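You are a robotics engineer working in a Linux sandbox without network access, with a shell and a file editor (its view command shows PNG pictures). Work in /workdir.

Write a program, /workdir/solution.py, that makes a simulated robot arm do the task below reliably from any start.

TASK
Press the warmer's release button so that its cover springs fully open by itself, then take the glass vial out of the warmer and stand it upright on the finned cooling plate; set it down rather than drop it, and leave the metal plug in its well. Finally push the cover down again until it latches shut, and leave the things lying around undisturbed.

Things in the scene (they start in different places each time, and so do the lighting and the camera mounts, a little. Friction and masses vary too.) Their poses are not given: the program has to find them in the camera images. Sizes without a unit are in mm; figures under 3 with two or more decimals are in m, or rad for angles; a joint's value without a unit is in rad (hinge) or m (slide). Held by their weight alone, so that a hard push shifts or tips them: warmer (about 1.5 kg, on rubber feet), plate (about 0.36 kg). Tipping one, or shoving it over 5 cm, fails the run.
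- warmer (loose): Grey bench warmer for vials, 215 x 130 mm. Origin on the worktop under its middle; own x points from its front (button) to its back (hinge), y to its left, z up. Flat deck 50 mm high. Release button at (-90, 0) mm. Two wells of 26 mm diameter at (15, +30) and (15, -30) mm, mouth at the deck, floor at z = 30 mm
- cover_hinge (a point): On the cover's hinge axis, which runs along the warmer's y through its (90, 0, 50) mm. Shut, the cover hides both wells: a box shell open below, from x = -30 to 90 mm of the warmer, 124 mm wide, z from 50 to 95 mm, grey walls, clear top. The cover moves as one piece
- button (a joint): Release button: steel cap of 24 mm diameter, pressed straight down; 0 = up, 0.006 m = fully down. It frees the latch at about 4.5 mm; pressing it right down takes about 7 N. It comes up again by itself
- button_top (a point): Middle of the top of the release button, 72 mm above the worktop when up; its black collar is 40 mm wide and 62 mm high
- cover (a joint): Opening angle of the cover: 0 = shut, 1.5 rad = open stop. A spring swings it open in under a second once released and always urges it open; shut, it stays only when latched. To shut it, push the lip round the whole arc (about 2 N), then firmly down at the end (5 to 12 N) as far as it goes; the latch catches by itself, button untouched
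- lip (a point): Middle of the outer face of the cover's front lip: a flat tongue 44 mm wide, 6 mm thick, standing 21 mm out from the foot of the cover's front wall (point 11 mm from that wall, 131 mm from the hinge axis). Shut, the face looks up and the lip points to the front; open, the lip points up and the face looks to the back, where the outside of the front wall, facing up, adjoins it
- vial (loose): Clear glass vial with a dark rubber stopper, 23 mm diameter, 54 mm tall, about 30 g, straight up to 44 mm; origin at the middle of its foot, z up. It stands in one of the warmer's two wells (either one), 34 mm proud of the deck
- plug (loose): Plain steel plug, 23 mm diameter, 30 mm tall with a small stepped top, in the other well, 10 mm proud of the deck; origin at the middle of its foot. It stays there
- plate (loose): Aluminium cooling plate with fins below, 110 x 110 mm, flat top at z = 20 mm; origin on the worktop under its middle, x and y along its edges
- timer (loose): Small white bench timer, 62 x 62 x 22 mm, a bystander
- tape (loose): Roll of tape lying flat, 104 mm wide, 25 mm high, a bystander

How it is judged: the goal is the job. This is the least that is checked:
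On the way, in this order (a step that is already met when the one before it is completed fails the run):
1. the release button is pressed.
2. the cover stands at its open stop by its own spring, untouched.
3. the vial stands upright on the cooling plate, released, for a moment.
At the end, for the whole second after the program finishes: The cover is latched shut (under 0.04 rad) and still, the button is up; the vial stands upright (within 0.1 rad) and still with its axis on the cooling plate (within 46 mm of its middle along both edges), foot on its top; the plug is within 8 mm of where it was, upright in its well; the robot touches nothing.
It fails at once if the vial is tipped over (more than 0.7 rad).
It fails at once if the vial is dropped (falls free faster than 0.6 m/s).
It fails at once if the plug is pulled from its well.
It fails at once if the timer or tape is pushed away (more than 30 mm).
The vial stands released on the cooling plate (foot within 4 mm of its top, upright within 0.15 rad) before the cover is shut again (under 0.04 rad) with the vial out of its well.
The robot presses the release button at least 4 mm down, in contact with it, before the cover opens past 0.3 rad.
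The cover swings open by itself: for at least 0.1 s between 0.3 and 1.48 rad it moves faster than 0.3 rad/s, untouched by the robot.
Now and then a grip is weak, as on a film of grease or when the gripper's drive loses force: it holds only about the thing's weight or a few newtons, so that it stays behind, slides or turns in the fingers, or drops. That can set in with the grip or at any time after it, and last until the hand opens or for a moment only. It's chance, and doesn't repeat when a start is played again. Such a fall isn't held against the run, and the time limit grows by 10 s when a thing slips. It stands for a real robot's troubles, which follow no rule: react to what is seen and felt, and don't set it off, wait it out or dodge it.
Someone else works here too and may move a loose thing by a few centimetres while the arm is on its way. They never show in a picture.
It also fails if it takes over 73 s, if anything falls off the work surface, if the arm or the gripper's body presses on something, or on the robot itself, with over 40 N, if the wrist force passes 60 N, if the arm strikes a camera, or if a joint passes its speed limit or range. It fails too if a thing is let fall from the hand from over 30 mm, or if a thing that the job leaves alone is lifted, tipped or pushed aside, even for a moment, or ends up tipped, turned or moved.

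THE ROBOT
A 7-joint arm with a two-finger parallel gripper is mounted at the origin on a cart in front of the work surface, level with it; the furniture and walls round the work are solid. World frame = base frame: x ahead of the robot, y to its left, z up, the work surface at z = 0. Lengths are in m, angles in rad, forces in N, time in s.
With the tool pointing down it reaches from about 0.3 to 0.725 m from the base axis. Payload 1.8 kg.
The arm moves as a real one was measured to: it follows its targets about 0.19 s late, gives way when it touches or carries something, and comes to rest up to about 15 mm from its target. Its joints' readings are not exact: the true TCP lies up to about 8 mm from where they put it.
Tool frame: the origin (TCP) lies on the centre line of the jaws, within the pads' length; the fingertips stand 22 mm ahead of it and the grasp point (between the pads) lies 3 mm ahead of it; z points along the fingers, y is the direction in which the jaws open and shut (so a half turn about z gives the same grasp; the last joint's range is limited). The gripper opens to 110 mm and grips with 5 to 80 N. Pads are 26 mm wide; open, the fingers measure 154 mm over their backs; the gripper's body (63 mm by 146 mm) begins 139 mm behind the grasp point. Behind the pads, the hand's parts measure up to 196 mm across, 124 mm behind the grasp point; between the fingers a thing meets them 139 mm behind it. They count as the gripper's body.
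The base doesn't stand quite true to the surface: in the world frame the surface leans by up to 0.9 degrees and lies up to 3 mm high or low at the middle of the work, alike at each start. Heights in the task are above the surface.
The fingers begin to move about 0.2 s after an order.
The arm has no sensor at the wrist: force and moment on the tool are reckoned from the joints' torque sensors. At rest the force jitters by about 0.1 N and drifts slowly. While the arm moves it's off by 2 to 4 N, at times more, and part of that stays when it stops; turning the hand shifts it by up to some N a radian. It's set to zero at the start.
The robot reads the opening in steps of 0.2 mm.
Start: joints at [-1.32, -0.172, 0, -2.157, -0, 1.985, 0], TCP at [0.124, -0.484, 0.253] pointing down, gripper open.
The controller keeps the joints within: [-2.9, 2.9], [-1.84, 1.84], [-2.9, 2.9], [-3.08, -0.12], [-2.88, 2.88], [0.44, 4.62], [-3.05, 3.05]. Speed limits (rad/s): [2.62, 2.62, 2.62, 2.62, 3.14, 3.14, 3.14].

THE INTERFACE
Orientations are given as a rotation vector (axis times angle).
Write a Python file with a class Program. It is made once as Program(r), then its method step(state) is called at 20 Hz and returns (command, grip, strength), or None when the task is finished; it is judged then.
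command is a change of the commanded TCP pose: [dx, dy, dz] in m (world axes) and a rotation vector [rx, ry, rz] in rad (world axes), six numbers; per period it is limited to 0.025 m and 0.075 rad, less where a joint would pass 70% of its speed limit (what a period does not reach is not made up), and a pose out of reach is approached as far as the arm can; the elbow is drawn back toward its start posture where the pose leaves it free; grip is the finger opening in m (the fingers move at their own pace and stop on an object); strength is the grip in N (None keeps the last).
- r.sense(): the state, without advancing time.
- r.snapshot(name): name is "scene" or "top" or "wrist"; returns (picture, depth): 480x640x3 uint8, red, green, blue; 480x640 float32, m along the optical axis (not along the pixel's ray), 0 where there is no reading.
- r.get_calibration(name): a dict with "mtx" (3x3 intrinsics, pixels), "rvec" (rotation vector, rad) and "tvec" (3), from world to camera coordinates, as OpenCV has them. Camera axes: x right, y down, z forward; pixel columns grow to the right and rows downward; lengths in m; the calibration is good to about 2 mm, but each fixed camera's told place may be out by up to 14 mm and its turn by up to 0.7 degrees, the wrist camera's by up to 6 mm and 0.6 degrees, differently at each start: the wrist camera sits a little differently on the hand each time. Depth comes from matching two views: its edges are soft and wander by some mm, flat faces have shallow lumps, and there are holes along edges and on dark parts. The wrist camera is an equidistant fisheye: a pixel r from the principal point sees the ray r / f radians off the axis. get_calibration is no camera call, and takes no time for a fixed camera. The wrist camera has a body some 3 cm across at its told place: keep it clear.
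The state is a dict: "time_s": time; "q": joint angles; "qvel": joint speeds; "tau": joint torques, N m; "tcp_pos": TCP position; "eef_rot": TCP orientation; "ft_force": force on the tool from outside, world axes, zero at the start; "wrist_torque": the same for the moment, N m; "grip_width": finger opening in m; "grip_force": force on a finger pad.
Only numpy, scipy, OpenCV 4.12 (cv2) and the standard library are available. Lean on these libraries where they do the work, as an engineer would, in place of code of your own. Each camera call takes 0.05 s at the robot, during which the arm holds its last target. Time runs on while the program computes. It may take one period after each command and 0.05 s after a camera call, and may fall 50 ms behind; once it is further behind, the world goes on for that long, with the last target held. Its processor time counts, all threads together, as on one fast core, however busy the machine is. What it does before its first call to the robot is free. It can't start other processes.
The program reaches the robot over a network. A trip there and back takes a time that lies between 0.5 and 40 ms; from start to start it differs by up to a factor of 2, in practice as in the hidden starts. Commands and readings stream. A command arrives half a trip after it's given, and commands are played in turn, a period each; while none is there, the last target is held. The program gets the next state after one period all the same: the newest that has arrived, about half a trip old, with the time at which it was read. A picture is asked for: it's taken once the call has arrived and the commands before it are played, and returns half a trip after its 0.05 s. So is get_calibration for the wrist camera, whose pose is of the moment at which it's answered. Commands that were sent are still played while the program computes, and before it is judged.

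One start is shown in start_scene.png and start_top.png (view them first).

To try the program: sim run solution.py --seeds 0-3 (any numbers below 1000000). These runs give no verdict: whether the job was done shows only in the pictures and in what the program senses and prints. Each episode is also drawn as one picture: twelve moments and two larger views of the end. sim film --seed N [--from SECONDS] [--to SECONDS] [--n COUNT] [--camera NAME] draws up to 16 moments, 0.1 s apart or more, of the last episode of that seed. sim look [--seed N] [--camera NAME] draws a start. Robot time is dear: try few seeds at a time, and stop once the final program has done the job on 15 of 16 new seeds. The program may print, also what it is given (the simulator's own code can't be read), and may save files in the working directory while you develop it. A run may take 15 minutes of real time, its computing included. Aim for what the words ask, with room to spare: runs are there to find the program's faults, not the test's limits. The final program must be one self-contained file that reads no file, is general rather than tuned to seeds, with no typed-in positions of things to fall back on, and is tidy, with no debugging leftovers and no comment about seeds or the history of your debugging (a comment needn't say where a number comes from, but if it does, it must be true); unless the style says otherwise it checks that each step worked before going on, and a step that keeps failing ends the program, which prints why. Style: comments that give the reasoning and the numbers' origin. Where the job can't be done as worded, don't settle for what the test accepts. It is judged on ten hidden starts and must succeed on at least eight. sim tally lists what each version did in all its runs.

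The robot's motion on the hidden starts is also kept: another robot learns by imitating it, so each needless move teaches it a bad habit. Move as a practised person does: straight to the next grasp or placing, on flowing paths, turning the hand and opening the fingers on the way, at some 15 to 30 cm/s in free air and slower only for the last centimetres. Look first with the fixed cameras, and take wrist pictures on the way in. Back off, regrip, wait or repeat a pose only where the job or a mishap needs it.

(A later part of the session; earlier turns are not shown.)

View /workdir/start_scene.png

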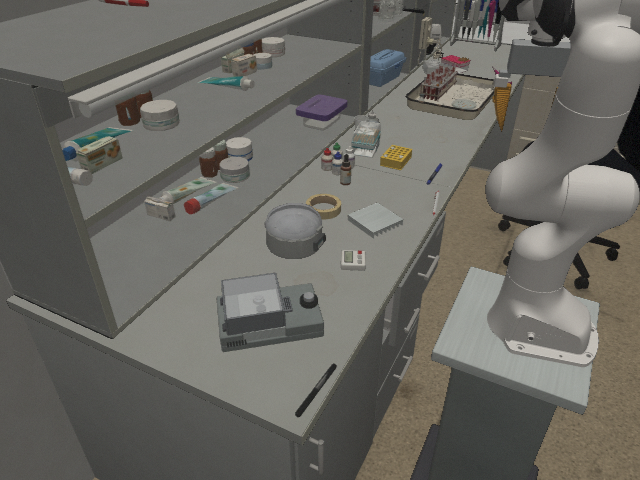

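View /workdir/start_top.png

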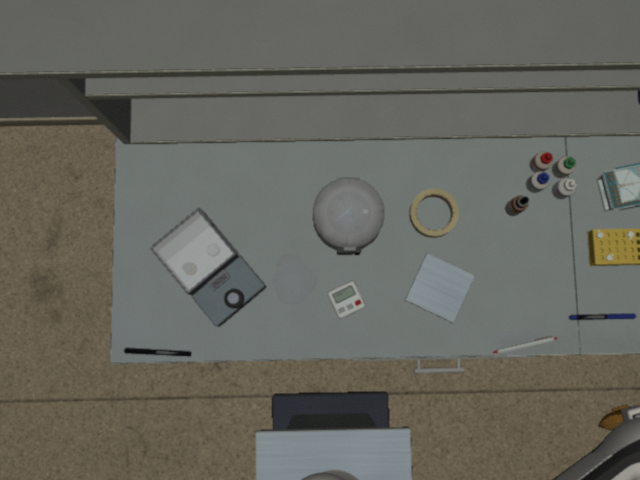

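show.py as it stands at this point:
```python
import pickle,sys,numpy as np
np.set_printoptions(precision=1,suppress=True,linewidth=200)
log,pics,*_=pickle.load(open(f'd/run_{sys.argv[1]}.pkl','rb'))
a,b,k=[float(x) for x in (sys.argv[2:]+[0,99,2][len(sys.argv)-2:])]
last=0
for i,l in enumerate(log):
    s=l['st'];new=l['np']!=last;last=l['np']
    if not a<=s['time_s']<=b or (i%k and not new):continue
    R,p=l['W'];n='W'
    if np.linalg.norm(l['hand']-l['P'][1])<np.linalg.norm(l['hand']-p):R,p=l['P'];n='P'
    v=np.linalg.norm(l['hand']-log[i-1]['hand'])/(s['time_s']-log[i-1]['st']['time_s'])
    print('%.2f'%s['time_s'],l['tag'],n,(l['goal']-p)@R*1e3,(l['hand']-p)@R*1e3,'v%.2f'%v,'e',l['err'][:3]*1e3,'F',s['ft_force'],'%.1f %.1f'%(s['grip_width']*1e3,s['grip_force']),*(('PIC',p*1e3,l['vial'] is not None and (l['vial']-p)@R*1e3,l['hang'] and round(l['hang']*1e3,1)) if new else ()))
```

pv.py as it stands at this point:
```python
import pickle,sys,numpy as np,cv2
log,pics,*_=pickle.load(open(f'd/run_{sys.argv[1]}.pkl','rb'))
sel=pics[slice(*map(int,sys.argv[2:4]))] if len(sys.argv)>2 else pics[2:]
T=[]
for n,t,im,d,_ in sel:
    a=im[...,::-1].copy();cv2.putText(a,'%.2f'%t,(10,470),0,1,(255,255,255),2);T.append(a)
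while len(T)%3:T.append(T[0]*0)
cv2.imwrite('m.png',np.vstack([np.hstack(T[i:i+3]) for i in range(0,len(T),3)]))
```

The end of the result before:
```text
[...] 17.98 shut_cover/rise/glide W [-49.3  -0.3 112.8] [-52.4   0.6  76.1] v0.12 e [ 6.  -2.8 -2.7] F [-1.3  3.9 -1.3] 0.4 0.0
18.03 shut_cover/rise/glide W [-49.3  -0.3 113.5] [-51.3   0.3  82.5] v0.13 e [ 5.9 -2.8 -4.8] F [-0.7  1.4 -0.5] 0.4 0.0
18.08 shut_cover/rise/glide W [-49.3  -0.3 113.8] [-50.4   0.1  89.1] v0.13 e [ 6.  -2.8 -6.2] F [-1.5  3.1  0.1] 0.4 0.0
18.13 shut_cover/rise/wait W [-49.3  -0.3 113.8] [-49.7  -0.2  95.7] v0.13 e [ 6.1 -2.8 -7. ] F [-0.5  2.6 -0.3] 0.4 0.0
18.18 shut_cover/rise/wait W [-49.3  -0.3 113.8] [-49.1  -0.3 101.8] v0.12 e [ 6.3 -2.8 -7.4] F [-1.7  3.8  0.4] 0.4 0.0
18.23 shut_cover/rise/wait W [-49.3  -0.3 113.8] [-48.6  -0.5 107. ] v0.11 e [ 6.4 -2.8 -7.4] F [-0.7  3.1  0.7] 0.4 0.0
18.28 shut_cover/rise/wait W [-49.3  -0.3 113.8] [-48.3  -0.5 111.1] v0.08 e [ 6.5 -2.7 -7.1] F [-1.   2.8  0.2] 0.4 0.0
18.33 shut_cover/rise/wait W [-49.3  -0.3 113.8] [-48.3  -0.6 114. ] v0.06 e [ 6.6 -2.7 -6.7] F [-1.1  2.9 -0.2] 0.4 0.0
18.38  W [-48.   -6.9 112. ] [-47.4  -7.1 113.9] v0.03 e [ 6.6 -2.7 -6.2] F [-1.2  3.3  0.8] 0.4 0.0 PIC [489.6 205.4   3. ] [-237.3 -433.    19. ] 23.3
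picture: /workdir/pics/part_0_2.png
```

View /workdir/pics/part_0_2.png

```bash
cd /workdir; python3 show.py 1337 0 3.6 4 | cut -c1-170;  python3 show.py 1339 0 99 2 | cut -c1-190 | grep -v 'v0.2[4-9]' | tail -n +12; python3 pv.py 1340 8 20
```

View /workdir/m.png

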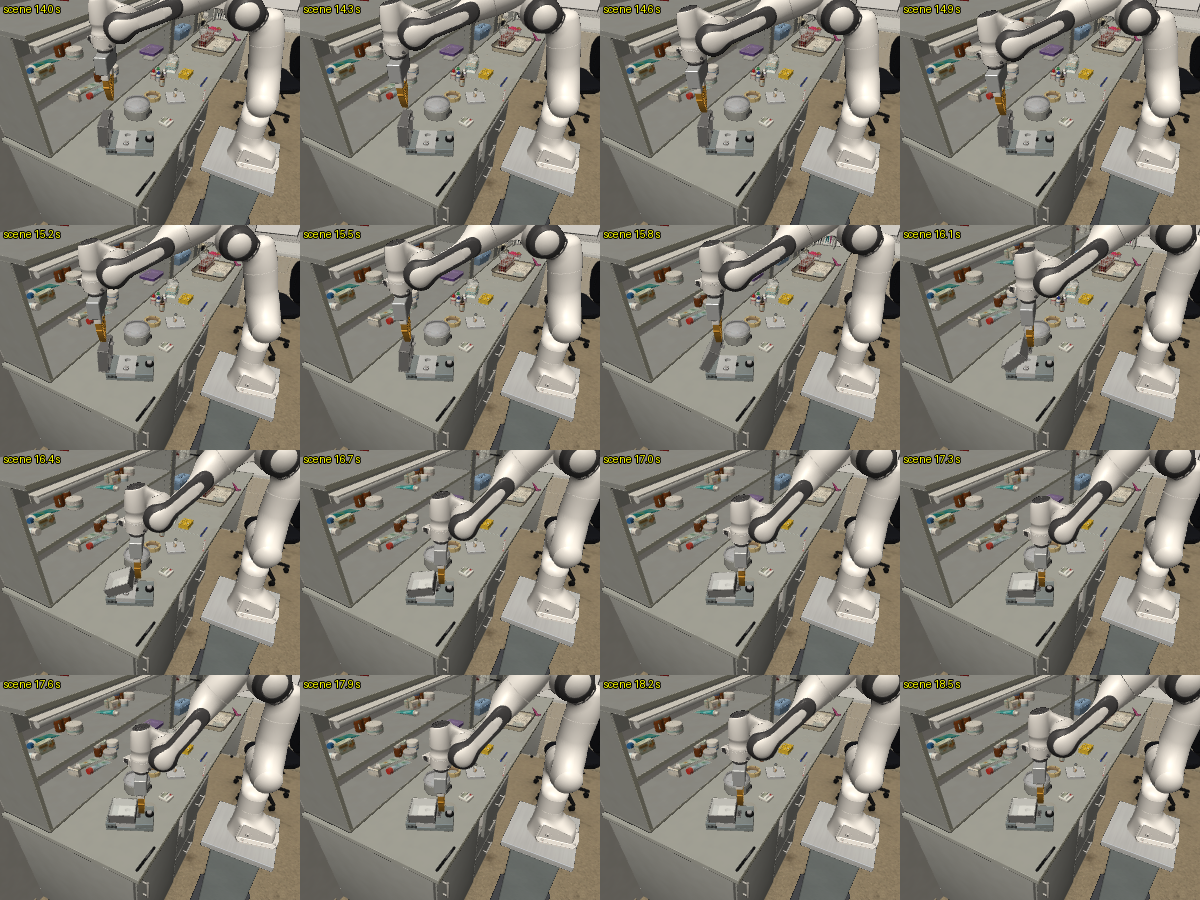

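```text
0.00  P [-377.2 -106.2  231.1] [-377.2 -106.2  231.1] v-0.04 e [0. 0. 0.] F [0. 0. 0.] 110.4 0.0 PIC [ 416.2 -223.6    0. ] False None
0.43 open_cover/glide P [-358.8  -98.5  229.5] [-377.1 -106.3  231.1] v0.00 e [ 0.  0. -0.] F [-0.6 -0.6 -0.2] 110.4 0.0
0.63 open_cover/glide P [-313.2  -78.6  225.4] [-367.2 -105.6  228.9] v0.10 e [ 0.  -2.  -0.3] F [-2.2 -1.1 -0.1] 68.3 0.0
0.83 open_cover/glide P [-262.6  -55.   220.5] [-328.   -92.9  222.5] v0.27 e [ 0.8 -6.6 -2.2] F [-3.7 -0.6  1.3] 3.6 0.0
1.03 open_cover/glide P [-212.8  -29.9  215.5] [-271.4  -66.3  220.4] v0.33 e [ 3.8 -8.7 -3.1] F [-3.5  0.1  0. ] 0.4 0.0
1.23 open_cover/glide P [-164.    -3.1  210.2] [-219.8  -35.1  219.4] v0.28 e [ 6.5 -7.  -1.8] F [-4.7 -1.  -1.1] 0.4 0.0
1.43 open_cover/glide P [-116.3   25.7  204.6] [-175.1   -5.4  214.3] v0.27 e [ 6.2 -4.6 -0.4] F [-6.5 -0.8  0.1] 0.4 0.0
1.63 open_cover/glide P [-70.1  56.9 198.7] [-129.4   23.   206.6] v0.28 e [ 4.7 -2.8 -0.1] F [-6.6 -2.3 -0.5] 0.4 0.0
1.83 open_cover/glide P [-26.   90.8 192.4] [-82.7  52.2 199.7] v0.28 e [ 3.5 -1.4 -0.4] F [-8.6 -1.3 -1.2] 0.4 0.0
2.03 open_cover/glide P [ 15.2 128.1 185.7] [-37.6  84.1 193.8] v0.28 e [ 2.8 -0.5 -0.5] F [-8.7 -2.5 -0.7] 0.4 0.0
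2.23 open_cover/glide P [ 52.3 169.3 178.4] [  3.4 119.9 188.9] v0.27 e [ 1.9 -0.1  0.1] F [-10.   -2.9  -1. ] 0.4 0.0
2.43 open_cover/glide P [ 84.9 214.2 170.5] [ 40.2 159.7 183.8] v0.27 e [ 0.4 -0.   1.7] F [-10.2  -3.9   0.3] 0.4 0.0
2.63 open_cover/glide P [116.9 259.2 161.4] [ 73.2 202.4 174.8] v0.27 e [-1.2 -0.7  3. ] F [-8.7 -6.  -0.6] 0.4 0.0
2.73 open_cover/glide W [-125.4  -62.   149.8] [-166.2 -121.5  160.4] v0.27 e [-2.2 -1.5  2.8] F [-10.1  -6.7  -1.3] 0.4 0.0 PIC [500.4 193.5   6.2] False None
2.89 open_cover/glide W [-113.5  -40.2  145.7] [-146.2  -87.5  150.9] v0.24 e [-4.  -2.7  1.8] F [-10.5  -5.1  -1. ] 0.4 0.0
3.09 open_cover/glide W [-95.7  -9.8 135.3] [-124.4  -52.9  145. ] v0.22 e [-6.3 -5.7  0.4] F [-12.   -7.4  -0.9] 0.4 0.0
3.29 open_cover/glide W [-89.9   0.  120.1] [-100.3  -13.3  139.2] v0.22 e [-7.1 -5.2  1. ] F [-11.3  -6.8  -1. ] 0.4 0.0
3.49 open_cover/glide W [-90.    0.   98.1] [-88.9   4.7 126.2] v0.10 e [-7.8 -2.2  1.7] F [-13.1  -6.1  -0. ] 0.4 0.0
3.54 open_cover/glide W [-93.3  -4.6  94.2] [-92.4  -1.5 121.5] v0.10 e [-7.6 -1.5  1.9] F [-11.6  -6.6  -0.5] 0.4 0.0 PIC [502.4 201.9   6.4] False None
3.49 open_cover/glide W [-91.6  -0.6 129.2] [-120.2  -15.5  146.2] v0.17 e [-9.5 -3.7  2.3] F [ 0.5  9.9 -2.3] 0.4 0.0
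3.59 open_cover/glide W [-89.9   0.4 120.3] [-106.5   -9.   140.2] v0.16 e [-9.6 -4.2  2.7] F [ 0.4 10.8 -0.5] 0.4 0.0
3.69 open_cover/glide W [-89.9   0.2 107.8] [-95.8  -3.3 133. ] v0.14 e [-9.4 -4.2  2.8] F [-0.5 10.4 -0.7] 0.4 0.0
3.79 open_cover/glide W [-90.    0.1  98.2] [-88.8   0.3 124. ] v0.12 e [-9.1 -3.6  2.3] F [-1.1 11.8  1.1] 0.4 0.0
3.84 open_cover/glide W [-95.2  -1.1  93.6] [-94.4  -0.7 117.7] v0.11 e [-8.8 -3.1  2.2] F [-1.7 11.3  1.2] 0.4 0.0 PIC [498.5 304.    3.1] False None
3.96 open_cover/glide W [-93.7  -0.8  90.3] [-92.1  -0.8 105.6] v0.11 e [-8.2 -2.4  2. ] F [-1.9 11.1  0.3] 0.4 0.0
4.06 open_cover/glide W [-91.8  -0.4  84.6] [-91.3  -1.6  97.4] v0.08 e [-7.  -1.3  2.2] F [-1.  10.9 -0.8] 0.4 0.0
4.16 open_cover/glide W [-90.9  -0.2  80.1] [-89.6  -2.7  91.7] v0.06 e [-5.8 -0.9  1.8] F [-1.3 11.   0.4] 0.4 0.0
4.26 open_cover/glide W [-90.4  -0.1  79.9] [-87.4  -3.   86.8] v0.05 e [-4.4 -0.5  1.7] F [-0.9 10.4  1.3] 0.4 0.0
4.36 open_cover/press W [-90.4  -0.1  75.9] [-86.3  -2.   82.4] v0.04 e [-3.8 -0.1  1.7] F [-2.2 12.  -1.7] 0.4 0.0
4.46 open_cover/press W [-90.4  -0.1  71.9] [-86.6  -0.6  79.3] v0.03 e [-3.8 -0.1  1.7] F [-1.2  9.7  0.4] 0.4 0.0
4.56 open_cover/press W [-90.4  -0.1  67.9] [-87.    0.1  77.1] v0.02 e [-3.8 -0.1  1.7] F [-1.  11.6 -0.3] 0.4 0.0
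4.66 open_cover/press W [-90.4  -0.1  63.9] [-87.4   0.   74.5] v0.03 e [-3.8 -0.1  1.7] F [-2.  10.9  0.7] 0.4 0.0
4.76 open_cover/press W [-90.4  -0.1  59.9] [-87.4  -0.1  72. ] v0.02 e [-3.8 -0.1  1.7] F [-2.5 11.7  5.1] 0.4 2.0
4.86 open_cover/press W [-90.4  -0.1  55.9] [-87.4  -0.1  70.6] v0.01 e [-3.8 -0.1  1.7] F [-2.1 10.8  6.8] 0.4 2.5
4.96 open_cover/press W [-90.4  -0.1  51.9] [-87.4  -0.1  69.1] v0.02 e [-3.8 -0.1  1.7] F [-3.2 10.   6.6] 0.4 3.0
5.06 open_cover/press W [-90.4  -0.1  47.9] [-87.4  -0.1  66.9] v0.02 e [-3.8 -0.1  1.7] F [-4.2 11.1  9.5] 0.4 4.6
5.16 open_cover/wait W [-90.4  -0.1  47.9] [-87.2  -0.2  66.4] v0.00 e [-3.8 -0.1  1.7] F [-5.9 10.7 16.6] 0.4 7.5
5.26 open_cover/glide W [-90.3  -0.4  72.4] [-87.2  -0.2  66.4] v0.00 e [-3.8 -0.1  1.7] F [-6.1 11.4 17.3] 0.4 7.6
5.36 open_cover/glide W [-90.2  -0.3  86.4] [-86.9  -0.4  67.1] v0.02 e [-3.8 -0.1  1.7] F [-5.5 10.5  8.8] 0.4 4.0
5.46 open_cover/glide W [-90.1  -0.1  99.7] [-86.3  -0.9  69.3] v0.02 e [-3.8 -0.1  1.7] F [-4.6 10.7  4.8] 0.4 2.4
5.56 open_cover/glide W [-90.  -0. 107.] [-85.9  -1.7  74.2] v0.06 e [-3.8 -0.1  1.7] F [-2.  11.4 -1.1] 0.4 0.0
5.61 move_vial/pick_from_well/glide W [-83.3  -1.8 108. ] [-85.4  -2.6  78. ] v0.08 e [-3.8 -0.1  1.7] F [-2.5 11.8 -1.9] 0.4 0.0 PIC [498.5 304.    3.1] [ 14.8 -28.4  30.5] None
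5.72 move_vial/pick_from_well/glide W [-74.7  -4.1 109.2] [-84.2  -5.8  88.9] v0.10 e [-2.1  0.  -0.6] F [-1.1 11.4  0.5] 0.4 0.0
5.83 move_vial/pick_from_well/glide W [-55.5  -9.3 111.5] [-82.7  -7.7  96.6] v0.07 e [ 0.4 -0.3 -3.6] F [-1.9 10.2 -1. ] 0.4 0.0
5.92 move_vial/pick_from_well/glide W [-36.3 -14.6 113.1] [-78.3  -8.8 103.1] v0.09 e [ 1.3 -1.1 -4.1] F [-3.5 11.8 -1.3] 7.4 0.0
6.03 move_vial/pick_from_well/glide W [-17.  -19.8 113.8] [-68.6 -10.3 111.6] v0.15 e [ 0.5 -2.5 -3.1] F [-1.3  9.2 -0.5] 40.6 0.0
6.12 move_vial/pick_from_well/glide W [ -0.5 -24.3 112.6] [-53.1 -12.2 119.8] v0.18 e [-1.2 -3.9 -0.8] F [-2.7 11.   0.1] 50.5 0.0
6.22 move_vial/pick_from_well/glide W [ 10.7 -27.3 109.1] [-34.2 -14.7 124.6] v0.20 e [-3.2 -4.7  2.2] F [-2.3 11.3  0.2] 51.7 0.0
6.33 move_vial/pick_from_well/glide W [ 14.8 -28.4 103. ] [-14.8 -17.4 124.5] v0.19 e [-5.  -4.8  4.8] F [-1.9 11.4  1. ] 51.9 0.0
6.42 move_vial/pick_from_well/glide W [ 14.8 -28.4  91.6] [  2.1 -20.2 118.6] v0.18 e [-6.3 -4.3  6.4] F [-0.6 12.7  0.7] 51.9 0.0
6.53 move_vial/pick_from_well/glide W [ 14.8 -28.4  81.9] [ 13.1 -23.1 107.7] v0.15 e [-6.7 -3.3  6.2] F [ 0.2 11.4  1.5] 51.9 0.0
6.58 move_vial/pick_from_well/glide W [ 15.5 -27.6  77.3] [ 16.  -22.5  99.9] v0.15 e [-6.6 -2.9  5.6] F [ 0.1 11.9  0.3] 51.9 0.0 PIC [499.7 302.9   3.8] [ 15.9 -29.9  30.4] None
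6.68 move_vial/pick_from_well/glide W [ 15.7 -28.3  73.9] [ 15.6 -23.6  84.2] v0.15 e [-6.8 -2.7  4.2] F [-1.4 11.1 -0.5] 51.9 0.0
6.78 move_vial/pick_from_well/glide W [ 15.8 -29.1  68.1] [ 14.5 -23.8  73.5] v0.09 e [-7.4 -2.4  1.8] F [-0.3 12.  -0.1] 51.9 0.0
6.88 move_vial/pick_from_well/glide W [ 15.9 -29.5  63.6] [ 15.6 -25.2  67.7] v0.05 e [-7.6 -2.  -0.4] F [-1.  11.6 -0.7] 51.9 0.0
6.98 move_vial/pick_from_well/glide W [ 15.9 -29.7  60.1] [ 18.5 -27.7  65.5] v0.04 e [-6.9 -1.2 -1.4] F [-0.3 11.2  0.6] 51.9 0.0
7.08 move_vial/pick_from_well/glide W [ 15.9 -29.8  57.7] [ 21.3 -29.9  64.8] v0.03 e [-5.5 -0.2 -1.2] F [-1.9  9.9 -0.2] 51.9 0.0
7.18 move_vial/pick_from_well/wait W [ 15.9 -29.8  57.4] [ 22.7 -31.2  63.6] v0.02 e [-4.   0.7 -0.4] F [-2.7 11.  -0.2] 51.9 0.0
7.28 move_vial/pick_from_well/wait W [ 15.9 -29.8  57.4] [ 22.4 -31.5  61. ] v0.03 e [-2.6  1.6  0.1] F [-2.1 10.9  0.7] 51.9 0.0
7.38 move_vial/pick_from_well/wait W [ 15.9 -29.8  57.4] [ 21.1 -31.4  58. ] v0.03 e [-1.7  2.2  0.1] F [-1.2  9.8  1. ] 51.9 0.0
7.48 move_vial/pick_from_well/wait W [ 15.9 -29.8  57.4] [ 19.8 -31.1  55.6] v0.03 e [-0.9  2.6 -0.6] F [-2.3 12.   0.6] 51.9 0.0
7.58 move_vial/pick_from_well/wait W [ 15.9 -29.8  57.4] [ 19.  -31.1  54. ] v0.01 e [-0.2  2.9 -1.5] F [-1.5 11.4  0.9] 51.9 0.0
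7.68 move_vial/pick_from_well/wait W [ 15.9 -29.8  57.4] [ 18.7 -31.3  53.2] v0.01 e [ 0.5  3.1 -2.5] F [-0.1 11.   0.9] 51.9 0.0
7.78 move_vial/pick_from_well/wait W [ 15.9 -29.8  57.4] [ 18.7 -31.6  53.1] v0.00 e [ 1.3  3.3 -3.6] F [ 0.  11.   1.4] 51.9 0.0
7.88 move_vial/pick_from_well/wait W [ 15.9 -29.8  57.4] [ 18.4 -32.   53.6] v0.01 e [ 2.1  3.4 -4.4] F [-0.1 10.7  0.6] 51.9 0.0
7.98 move_vial/pick_from_well/wait W [ 15.9 -29.8  57.4] [ 17.9 -32.3  54.6] v0.01 e [ 2.8  3.3 -4.9] F [ 0.6 10.   1.2] 51.9 0.0
8.08 move_vial/pick_from_well/wait W [ 15.9 -29.8  57.4] [ 17.4 -32.5  55.8] v0.01 e [ 3.5  3.2 -5.2] F [-0.7 11.4  1. ] 51.9 0.0
8.18 move_vial/pick_from_well/wait W [ 15.9 -29.8  57.4] [ 16.7 -32.6  56.8] v0.01 e [ 4.   2.9 -5.2] F [ 0.  11.4  0.9] 51.9 0.0
8.28 move_vial/pick_from_well/wait W [ 15.9 -29.8  57.4] [ 16.  -32.7  57.5] v0.01 e [ 4.3  2.7 -5.2] F [-1.6 11.4  0.4] 45.2 0.0
8.38 move_vial/set_on_plate/glide W [ 15.9 -29.8  59.4] [ 15.7 -31.6  57.8] v0.02 e [ 4.3  2.7 -5.2] F [-1.6 12.8  0.3] 20.1 24.9
8.48 move_vial/set_on_plate/glide W [ 15.9 -29.8  69.4] [ 15.4 -30.5  57.8] v0.01 e [ 4.3  2.7 -5.2] F [-1.4 11.8 -0.3] 20.1 24.9
8.58 move_vial/set_on_plate/glide W [ 15.9 -29.8  87.4] [ 15.3 -31.6  58.4] v0.02 e [ 4.3  2.7 -5.2] F [-2.2 12.  -1.6] 20.1 24.9
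8.68 move_vial/set_on_plate/glide W [ 15.7 -30.  109.4] [ 16.5 -31.7  61.6] v0.04 e [ 4.3  2.7 -5.2] F [-2.6 11.2 -2.3] 20.1 24.9
8.78 move_vial/set_on_plate/glide W [ 11.7 -32.6 125.4] [ 16.  -31.9  70.6] v0.11 e [ 4.3  2.7 -5.2] F [-1.9 13.4 -3.1] 20.1 24.9
8.88 move_vial/set_on_plate/glide W [  3.  -38.2 135.1] [ 15.3 -33.1  87.8] v0.19 e [ 4.7  2.1 -7.6] F [-0.7 11.  -2.2] 20.1 24.9
8.98 move_vial/set_on_plate/glide W [-11.6 -47.6 139. ] [ 14.  -36.8 109.3] v0.22 e [  5.9   1.1 -10.1] F [ 0.1 11.9 -1.1] 20.1 24.9
9.08 move_vial/set_on_plate/glide W [-33.  -61.6 138.9] [  8.7 -41.6 128.3] v0.20 e [ 7.2  0.6 -9.5] F [ 1.2 10.9  0.2] 20.1 24.9
9.18 move_vial/set_on_plate/glide W [-56.5 -77.  138.8] [ -0.4 -49.1 142.1] v0.18 e [ 8.7  0.5 -7.5] F [ 0.8 13.5  0.6] 20.1 24.9
9.28 move_vial/set_on_plate/glide W [-79.9 -92.2 138.7] [-14.9 -60.8 147.5] v0.21 e [11.1  1.3 -4.9] F [ 0.1 14.1  2.2] 20.1 24.9
9.38 move_vial/set_on_plate/glide W [-103.3 -107.6  138.5] [-37.6 -76.  145.6] v0.30 e [13.4  1.7 -3.4] F [ 0.2 12.5 -0.9] 20.1 24.9
9.48 move_vial/set_on_plate/glide W [-126.8 -122.9  138.4] [-66.2 -92.3 140.8] v0.34 e [14.9  0.4 -3.3] F [ 2.   9.8 -0.5] 20.1 24.9
9.58 move_vial/set_on_plate/glide W [-150.2 -138.3  138.3] [ -95.9 -107.7  136.9] v0.33 e [15.3 -2.  -4.1] F [-0.4 11.3 -1. ] 20.1 24.9
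9.68 move_vial/set_on_plate/glide W [-173.6 -153.6  138.1] [-122.8 -122.2  135.3] v0.30 e [15.2 -4.7 -5. ] F [ 2.4  9.8 -0.2] 20.1 24.9
10.95 move_vial/set_on_plate/glide P [ 28.3  11.6 122.3] [ 86.   52.6 133.3] v0.20 e [-3.   3.4 -0.5] F [ 0.9  6.7 -0.3] 20.1 24.9
11.05 move_vial/set_on_plate/glide P [ 11.8   4.3 117. ] [ 66.8  42.7 131.7] v0.23 e [-5.6  5.7  0.2] F [2.8 7.1 0.6] 20.1 24.9
11.35 move_vial/set_on_plate/glide P [-0.2 -0.4 88.3] [  2.7   6.2 117.4] v0.19 e [-10.    6.5   3.6] F [ 3.9  3.9 -1.3] 20.1 24.9
11.45 move_vial/set_on_plate/glide P [-0.1 -0.2 78.2] [ -6.    0.3 106.6] v0.14 e [-10.5   4.7   3.4] F [3.6 3.6 1.7] 20.1 24.9
11.55 move_vial/set_on_plate/glide P [ 1.9 -1.8 71.6] [-4.2 -4.8 94.7] v0.14 e [-10.5   2.9   3. ] F [2.8 5.6 0.4] 20.1 24.9 PIC [ 454.3 -297.3    5.9] [573.3 165.9  39.3] 28.6
11.72 move_vial/set_on_plate/glide P [ 0.9 -0.9 65. ] [ 0.5 -6.8 75.1] v0.10 e [-9.3  2.1  1.4] F [ 3.   5.2 -0.8] 20.1 24.9
11.82 move_vial/set_on_plate/glide P [ 0.5 -0.4 59.9] [ 2.  -7.5 68.5] v0.06 e [-7.7  1.7  0.4] F [ 2.3  4.  -0.2] 20.1 24.9
11.92 move_vial/set_on_plate/glide P [ 0.2 -0.2 56.1] [ 1.5 -8.3 64.5] v0.04 e [-6.   1.  -0.3] F [ 3.4  5.  -0.4] 20.1 24.9
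12.02 move_vial/set_on_plate/press P [ 0.2 -0.1 53.2] [-0.1 -7.9 61.1] v0.04 e [-4.4  0.1 -0.4] F [ 4.1  3.7 -0.2] 20.1 24.9
12.12 move_vial/set_on_plate/press P [ 0.2 -0.1 50.2] [-1.7 -6.3 58. ] v0.04 e [-4.4  0.1 -0.4] F [3.5 4.7 0.3] 20.1 24.9
12.22 move_vial/set_on_plate/press P [ 0.2 -0.1 47.2] [-2.4 -4.4 54.9] v0.04 e [-4.4  0.1 -0.4] F [ 2.9  5.5 -0. ] 20.1 24.9
12.32 move_vial/set_on_plate/press P [ 0.2 -0.1 44.2] [-2.  -3.  52.3] v0.03 e [-4.4  0.1 -0.4] F [2.7 3.8 0.8] 20.1 24.9
12.42 move_vial/set_on_plate/press P [ 0.2 -0.1 41.2] [-1.3 -2.4 50. ] v0.02 e [-4.4  0.1 -0.4] F [2.3 4.2 1.3] 20.1 24.9
12.52 move_vial/set_on_plate/wait P [ 0.1 -0.3 48. ] [-0.7 -2.6 47.9] v0.02 e [-4.4  0.1 -0.4] F [0.9 6.  8.9] 20.1 25.0
12.62 move_vial/set_on_plate/wait P [ 0.1 -0.3 48. ] [-0.3 -3.9 48. ] v0.01 e [-4.4  0.1 -0.4] F [1.9 5.9 5.4] 20.1 25.0
12.72 move_vial/set_on_plate/wait P [ 0.1 -0.3 48. ] [-0.4 -4.  48. ] v0.00 e [-4.4  0.1 -0.4] F [1.1 5.9 5.3] 20.1 25.0
12.82 move_vial/set_on_plate/glide P [ 0.1 -0.3 50. ] [-0.2 -3.9 47.8] v0.00 e [-4.4  0.1 -0.4] F [1.6 5.4 1. ] 41.6 0.0
12.92 move_vial/set_on_plate/glide P [ 0.  -0.2 60. ] [ 0.2 -3.9 47.6] v0.00 e [-4.4  0.1 -0.4] F [2.3 5.  0.8] 50.7 0.0
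13.02 move_vial/set_on_plate/glide P [ 0.  -0.1 78. ] [ 0.6 -3.9 47.5] v0.00 e [-3.1 -0.4 -0.7] F [2.3 3.8 0.8] 51.9 0.0
13.12 move_vial/set_on_plate/glide P [-0.  -0.  98.6] [ 1.  -4.9 49.3] v0.03 e [-2.  -0.7 -2.5] F [ 2.2  3.8 -1.6] 51.9 0.0
13.17 shut_cover/glide P [  0.9  -0.  106.7] [ 1.5 -5.8 52.3] v0.06 e [-1.2 -0.8 -4. ] F [ 1.9  3.8 -1.8] 51.9 0.0 PIC [ 454.3 -297.3    5.9] [-0.6 -4.7 19.1] 28.6
13.28 shut_cover/glide P [  3.8   0.2 114.7] [ 3.8 -6.8 66.4] v0.13 e [-0.  -0.7 -6.1] F [ 3.3  5.1 -1.5] 51.9 0.0
13.38 shut_cover/glide P [ 17.1   1.3 131. ] [ 5.5 -8.6 84.2] v0.18 e [ 2.7 -0.3 -9.9] F [ 3.1  3.7 -0.6] 51.9 0.0
13.47 shut_cover/glide P [ 39.8   3.5 146.2] [  7.5  -7.8 102.5] v0.19 e [  4.9   0.  -10.6] F [ 2.7  4.  -1. ] 51.9 0.0
13.57 shut_cover/glide P [ 65.2   6.  157.7] [ 14.8  -5.4 121.7] v0.22 e [  6.2   0.3 -10.2] F [ 0.6  1.9 -1.4] 51.9 0.0
13.78 shut_cover/glide P [118.3  11.4 174.6] [ 54.8   0.8 156. ] v0.30 e [ 8.1  0.  -8.3] F [3.1 3.6 0.1] 51.9 0.0
13.88 shut_cover/glide P [145.3  14.1 181.2] [ 83.1   4.5 167.9] v0.31 e [ 9.1  1.1 -6.8] F [3.1 5.5 0.1] 51.9 0.0
13.97 shut_cover/glide P [172.6  16.9 186.9] [112.3   8.8 176.1] v0.30 e [10.   2.9 -5.5] F [3.5 5.2 1.1] 51.9 0.0
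15.74 shut_cover/glide W [ 83.9 -64.5 229.9] [  45.9 -103.8  229.3] v0.18 e [-9.5  4.  -1.2] F [-1.  10.5 -0.3] 0.4 0.0
15.84 shut_cover/glide W [ 92.6 -42.1 228.2] [ 61.  -92.4 229.5] v0.20 e [-9.5  3.6 -1.4] F [ 0.   8.5 -0.7] 0.4 0.0
15.94 shut_cover/glide W [ 97.8 -23.7 224.9] [ 73.5 -76.1 228. ] v0.23 e [-8.9  2.7 -1.6] F [ 1.6  8.4 -0. ] 0.4 0.0 PIC [504.5 298.7   2.2] [-482.8 -356.2   17.5] 28.6
16.11 shut_cover/glide W [104.1 -10.  221.1] [ 93.6 -43.1 224.4] v0.22 e [-7.7  3.6 -2.5] F [-0.6 11.2  0. ] 0.4 0.0
16.21 shut_cover/glide W [107.8  -1.5 215.2] [100.2 -28.3 222.6] v0.15 e [-6.5  3.6 -3.1] F [ 0.2 10.5  0.7] 0.4 0.0
16.31 shut_cover/glide W [108.7   0.  207. ] [104.2 -16.  221. ] v0.13 e [-6.4  4.4 -3.5] F [-0.2 10.7 -1.1] 0.4 0.0
16.41 shut_cover/glide W [108.8   0.  199.3] [106.8  -5.6 218.7] v0.10 e [-6.3  4.5 -3.1] F [-0.4 11.   1.3] 0.4 0.0
16.51 shut_cover/glide W [108.8   0.  193.3] [108.    0.4 215. ] v0.06 e [-6.7  4.7 -1.9] F [-1.9 10.7  0.9] 0.4 0.0
16.61 shut_cover/glide W [108.8   0.  188.6] [109.2   0.4 208.8] v0.07 e [-6.7  5.  -0.3] F [-1.9 12.3  1.2] 0.4 0.0
16.71 shut_cover/glide W [108.9   0.  184.9] [110.   -2.5 200.7] v0.09 e [-5.7  4.8  0.6] F [-1.5 11.3  1.2] 0.4 0.0
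16.81 shut_cover/glide W [108.9   0.  182.1] [110.   -5.5 192.6] v0.08 e [-4.3  4.   0.7] F [-2.7 10.5  0.2] 0.4 0.0
16.91 shut_cover/wait W [108.9   0.  181.9] [109.7  -7.  185.8] v0.06 e [-2.8  3.   0.2] F [-1.  10.  -1.1] 0.4 0.0
17.01 shut_cover/wait W [108.9   0.  181.9] [109.8  -6.8 181. ] v0.04 e [-1.4  2.1 -0.5] F [-1.5 10.4  0.3] 0.4 0.0
17.11 shut_cover/wait W [108.9   0.  181.9] [110.4  -5.6 178.5] v0.02 e [-0.2  1.7 -1.4] F [-1.3 11.4  0.2] 0.4 0.0
17.21 shut_cover/wait W [108.9   0.  181.9] [111.4  -4.5 177.8] v0.01 e [ 0.9  1.7 -2.4] F [-1.7 13.   0.3] 0.4 0.0
17.31 shut_cover/wait W [108.9   0.  181.9] [112.   -4.1 178.1] v0.01 e [ 2.1  1.8 -3.3] F [-1.1 11.1 -0.2] 0.4 0.0
17.41 shut_cover/wait W [108.9   0.  181.9] [111.9  -4.6 179. ] v0.01 e [ 3.4  1.7 -3.9] F [-1.4 10.9 -0.5] 0.4 0.0
17.51 shut_cover/glide W [107.    0.  181.3] [111.2  -5.1 180.2] v0.01 e [ 4.6  1.3 -4.1] F [-1.  10.7 -0.9] 0.4 0.0
17.61 shut_cover/glide W [ 97.1   0.  179.6] [110.3  -4.8 181.3] v0.01 e [ 5.5  0.8 -4.1] F [-1.3 11.8 -0.3] 0.4 0.0
17.71 shut_cover/glide W [ 82.2   0.  180.5] [109.   -4.  181.7] v0.02 e [ 6.2  0.4 -4.1] F [-1.3 12.8 -1. ] 0.4 0.0
17.81 shut_cover/glide W [ 67.2   0.  180.1] [105.   -3.2 180.3] v0.05 e [ 7.3  0.7 -4. ] F [-0.8 12.2  1.4] 0.4 0.0
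17.91 shut_cover/glide W [ 52.4  -0.  177.8] [ 97.   -2.7 178.9] v0.08 e [ 9.2  2.  -4.4] F [-0.3 12.7  0.4] 0.4 0.8
18.01 shut_cover/glide W [ 37.9   0.  173.8] [ 87.2  -2.4 179.1] v0.11 e [11.8  4.3 -4.7] F [ 0.6 13.9 -0.8] 0.4 0.8
18.11 shut_cover/glide W [ 24.1  -0.  167.9] [ 73.6  -2.  178.5] v0.14 e [14.3  6.5 -4.7] F [ 2.  12.   0.8] 0.4 0.9
18.21 shut_cover/glide W [ 11.1   0.  160.5] [ 57.3  -1.5 176.7] v0.17 e [16.3  8.4 -4.4] F [-0.5 11.9  0.1] 0.4 0.9
18.31 shut_cover/glide W [ -1.    0.  151.7] [ 39.9  -1.1 173.1] v0.18 e [17.3  9.4 -3.6] F [-0.6 11.3  0.4] 0.4 0.9
18.41 shut_cover/glide W [-12.2   0.  141.7] [ 22.5  -0.8 167.2] v0.18 e [17.3  9.6 -2.7] F [ 0.6 12.7  0.2] 0.4 0.8
18.51 shut_cover/glide W [-22.1   0.  130.4] [  5.1  -0.6 159.2] v0.19 e [17.3  9.3 -2. ] F [-1.4 12.4  1.2] 0.4 0.7
18.61 shut_cover/glide W [-30.7   0.  118.1] [-10.2  -0.5 149.6] v0.18 e [16.6  8.3 -1.3] F [-0.1 13.   2.4] 0.4 0.7
18.71 shut_cover/glide W [-37.8  -0.  104.9] [-22.7  -0.1 138.3] v0.17 e [15.6  7.2 -0.9] F [-0.1 10.3  1.5] 0.4 0.7
18.81 shut_cover/glide W [-43.   -0.   91.9] [-32.7   0.5 125.5] v0.16 e [14.5  6.1 -0.7] F [-0.6 12.2  2.5] 0.4 0.7
18.91 shut_cover/glide W [-46.    0.   81.5] [-40.5   1.  111.9] v0.16 e [13.2  5.2 -0.7] F [ 0.3 10.7  1.4] 0.4 0.7
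19.01 shut_cover/glide W [-47.8  -0.   73.1] [-47.3   1.7  99.1] v0.14 e [11.8  4.2 -0.6] F [-1.2 10.8  0.7] 0.4 0.7
19.11 shut_cover/glide W [-48.9   0.   66.6] [-52.6   2.4  89.1] v0.11 e [10.   3.1  0. ] F [-0.7 11.2  1.2] 0.4 0.7
19.21 shut_cover/glide W [-49.5  -0.   63. ] [-55.4   2.7  81.4] v0.08 e [8.1 1.9 1.1] F [-0.8 11.7  1.6] 0.4 0.7
19.31 shut_cover/press W [-49.5   0.   58. ] [-56.3   2.8  75. ] v0.06 e [7.2 1.4 1.7] F [-0.  12.   1.7] 0.4 0.8
19.41 shut_cover/press W [-49.5   0.   53. ] [-56.4   2.6  70.8] v0.03 e [7.2 1.4 1.7] F [-2.7  9.6  8.7] 0.4 4.8
19.51 shut_cover/press W [-49.5   0.   48. ] [-56.4   2.6  70.4] v0.00 e [7.2 1.4 1.7] F [-3.5  9.2  9.4] 0.4 4.6
19.61 shut_cover/press W [-49.5   0.   43. ] [-56.4   2.6  69.9] v0.01 e [7.2 1.4 1.7] F [-4.5  9.3 10.7] 0.4 4.9
19.71 shut_cover/press W [-49.5   0.   38. ] [-56.5   2.5  68.1] v0.02 e [7.2 1.4 1.7] F [-6.1  8.9 12.8] 0.4 6.2
19.81 shut_cover/wait W [-49.5   0.   35.5] [-56.7   2.6  65.5] v0.03 e [7.2 1.4 1.7] F [-6.9  8.1 16.3] 0.4 8.3
19.91 shut_cover/wait W [-49.5   0.   35.5] [-56.1   2.2  62. ] v0.05 e [7.2 1.4 1.7] F [-0.5 12.4  3.4] 0.4 0.0
20.01 shut_cover/rise/glide W [-49.4  -0.4  54.6] [-55.6   1.8  52.7] v0.08 e [7.2 1.4 1.7] F [-6.1  9.8 20.2] 0.4 11.9
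20.11 shut_cover/rise/glide W [-49.4  -0.4  64.6] [-55.    1.6  54.1] v0.03 e [7.2 1.4 1.7] F [-7.9  8.4 15.5] 0.4 8.4
20.21 shut_cover/rise/glide W [-49.4  -0.4  82.1] [-55.3   1.6  57.4] v0.03 e [7.2 1.4 1.7] F [-4.6  9.9  4.5] 0.4 2.1
20.31 shut_cover/rise/glide W [-49.4  -0.4  96.9] [-54.9   1.1  59.7] v0.02 e [7.2 1.4 1.7] F [-2.  11.5 -2.3] 0.4 0.5
20.41 shut_cover/rise/glide W [-49.4  -0.4 106.7] [-54.6   0.   65. ] v0.07 e [7.2 1.4 1.7] F [-1.4 11.1 -2. ] 0.4 0.0
20.51 shut_cover/rise/glide W [-49.4  -0.4 111.6] [-53.6  -1.7  75.7] v0.12 e [ 6.4 -0.2 -3.4] F [-1.2 11.1 -0.8] 0.4 0.0
20.61 shut_cover/rise/glide W [-49.4  -0.4 112.6] [-52.2  -3.   89.1] v0.14 e [ 6.7 -1.2 -6.4] F [-1.  10.1 -1.3] 0.4 0.0
20.71 shut_cover/rise/wait W [-49.4  -0.4 112.6] [-51.   -3.2 101.9] v0.12 e [ 7.  -1.8 -7.3] F [-2.6 11.4  1.1] 0.4 0.0
20.81 shut_cover/rise/wait W [-49.4  -0.4 112.6] [-50.   -2.5 111.2] v0.08 e [ 7.2 -2.2 -6.8] F [-0.5 10.   0.3] 0.4 0.0
20.91  W [-49.3  -7.6 111.7] [-49.6  -8.4 114.4] v0.03 e [ 7.2 -2.3 -5.7] F [-1.7 11.3 -1. ] 0.4 0.0 PIC [499.3 303.1   3. ] [-479.2 -367.8   17.2] 28.6
```

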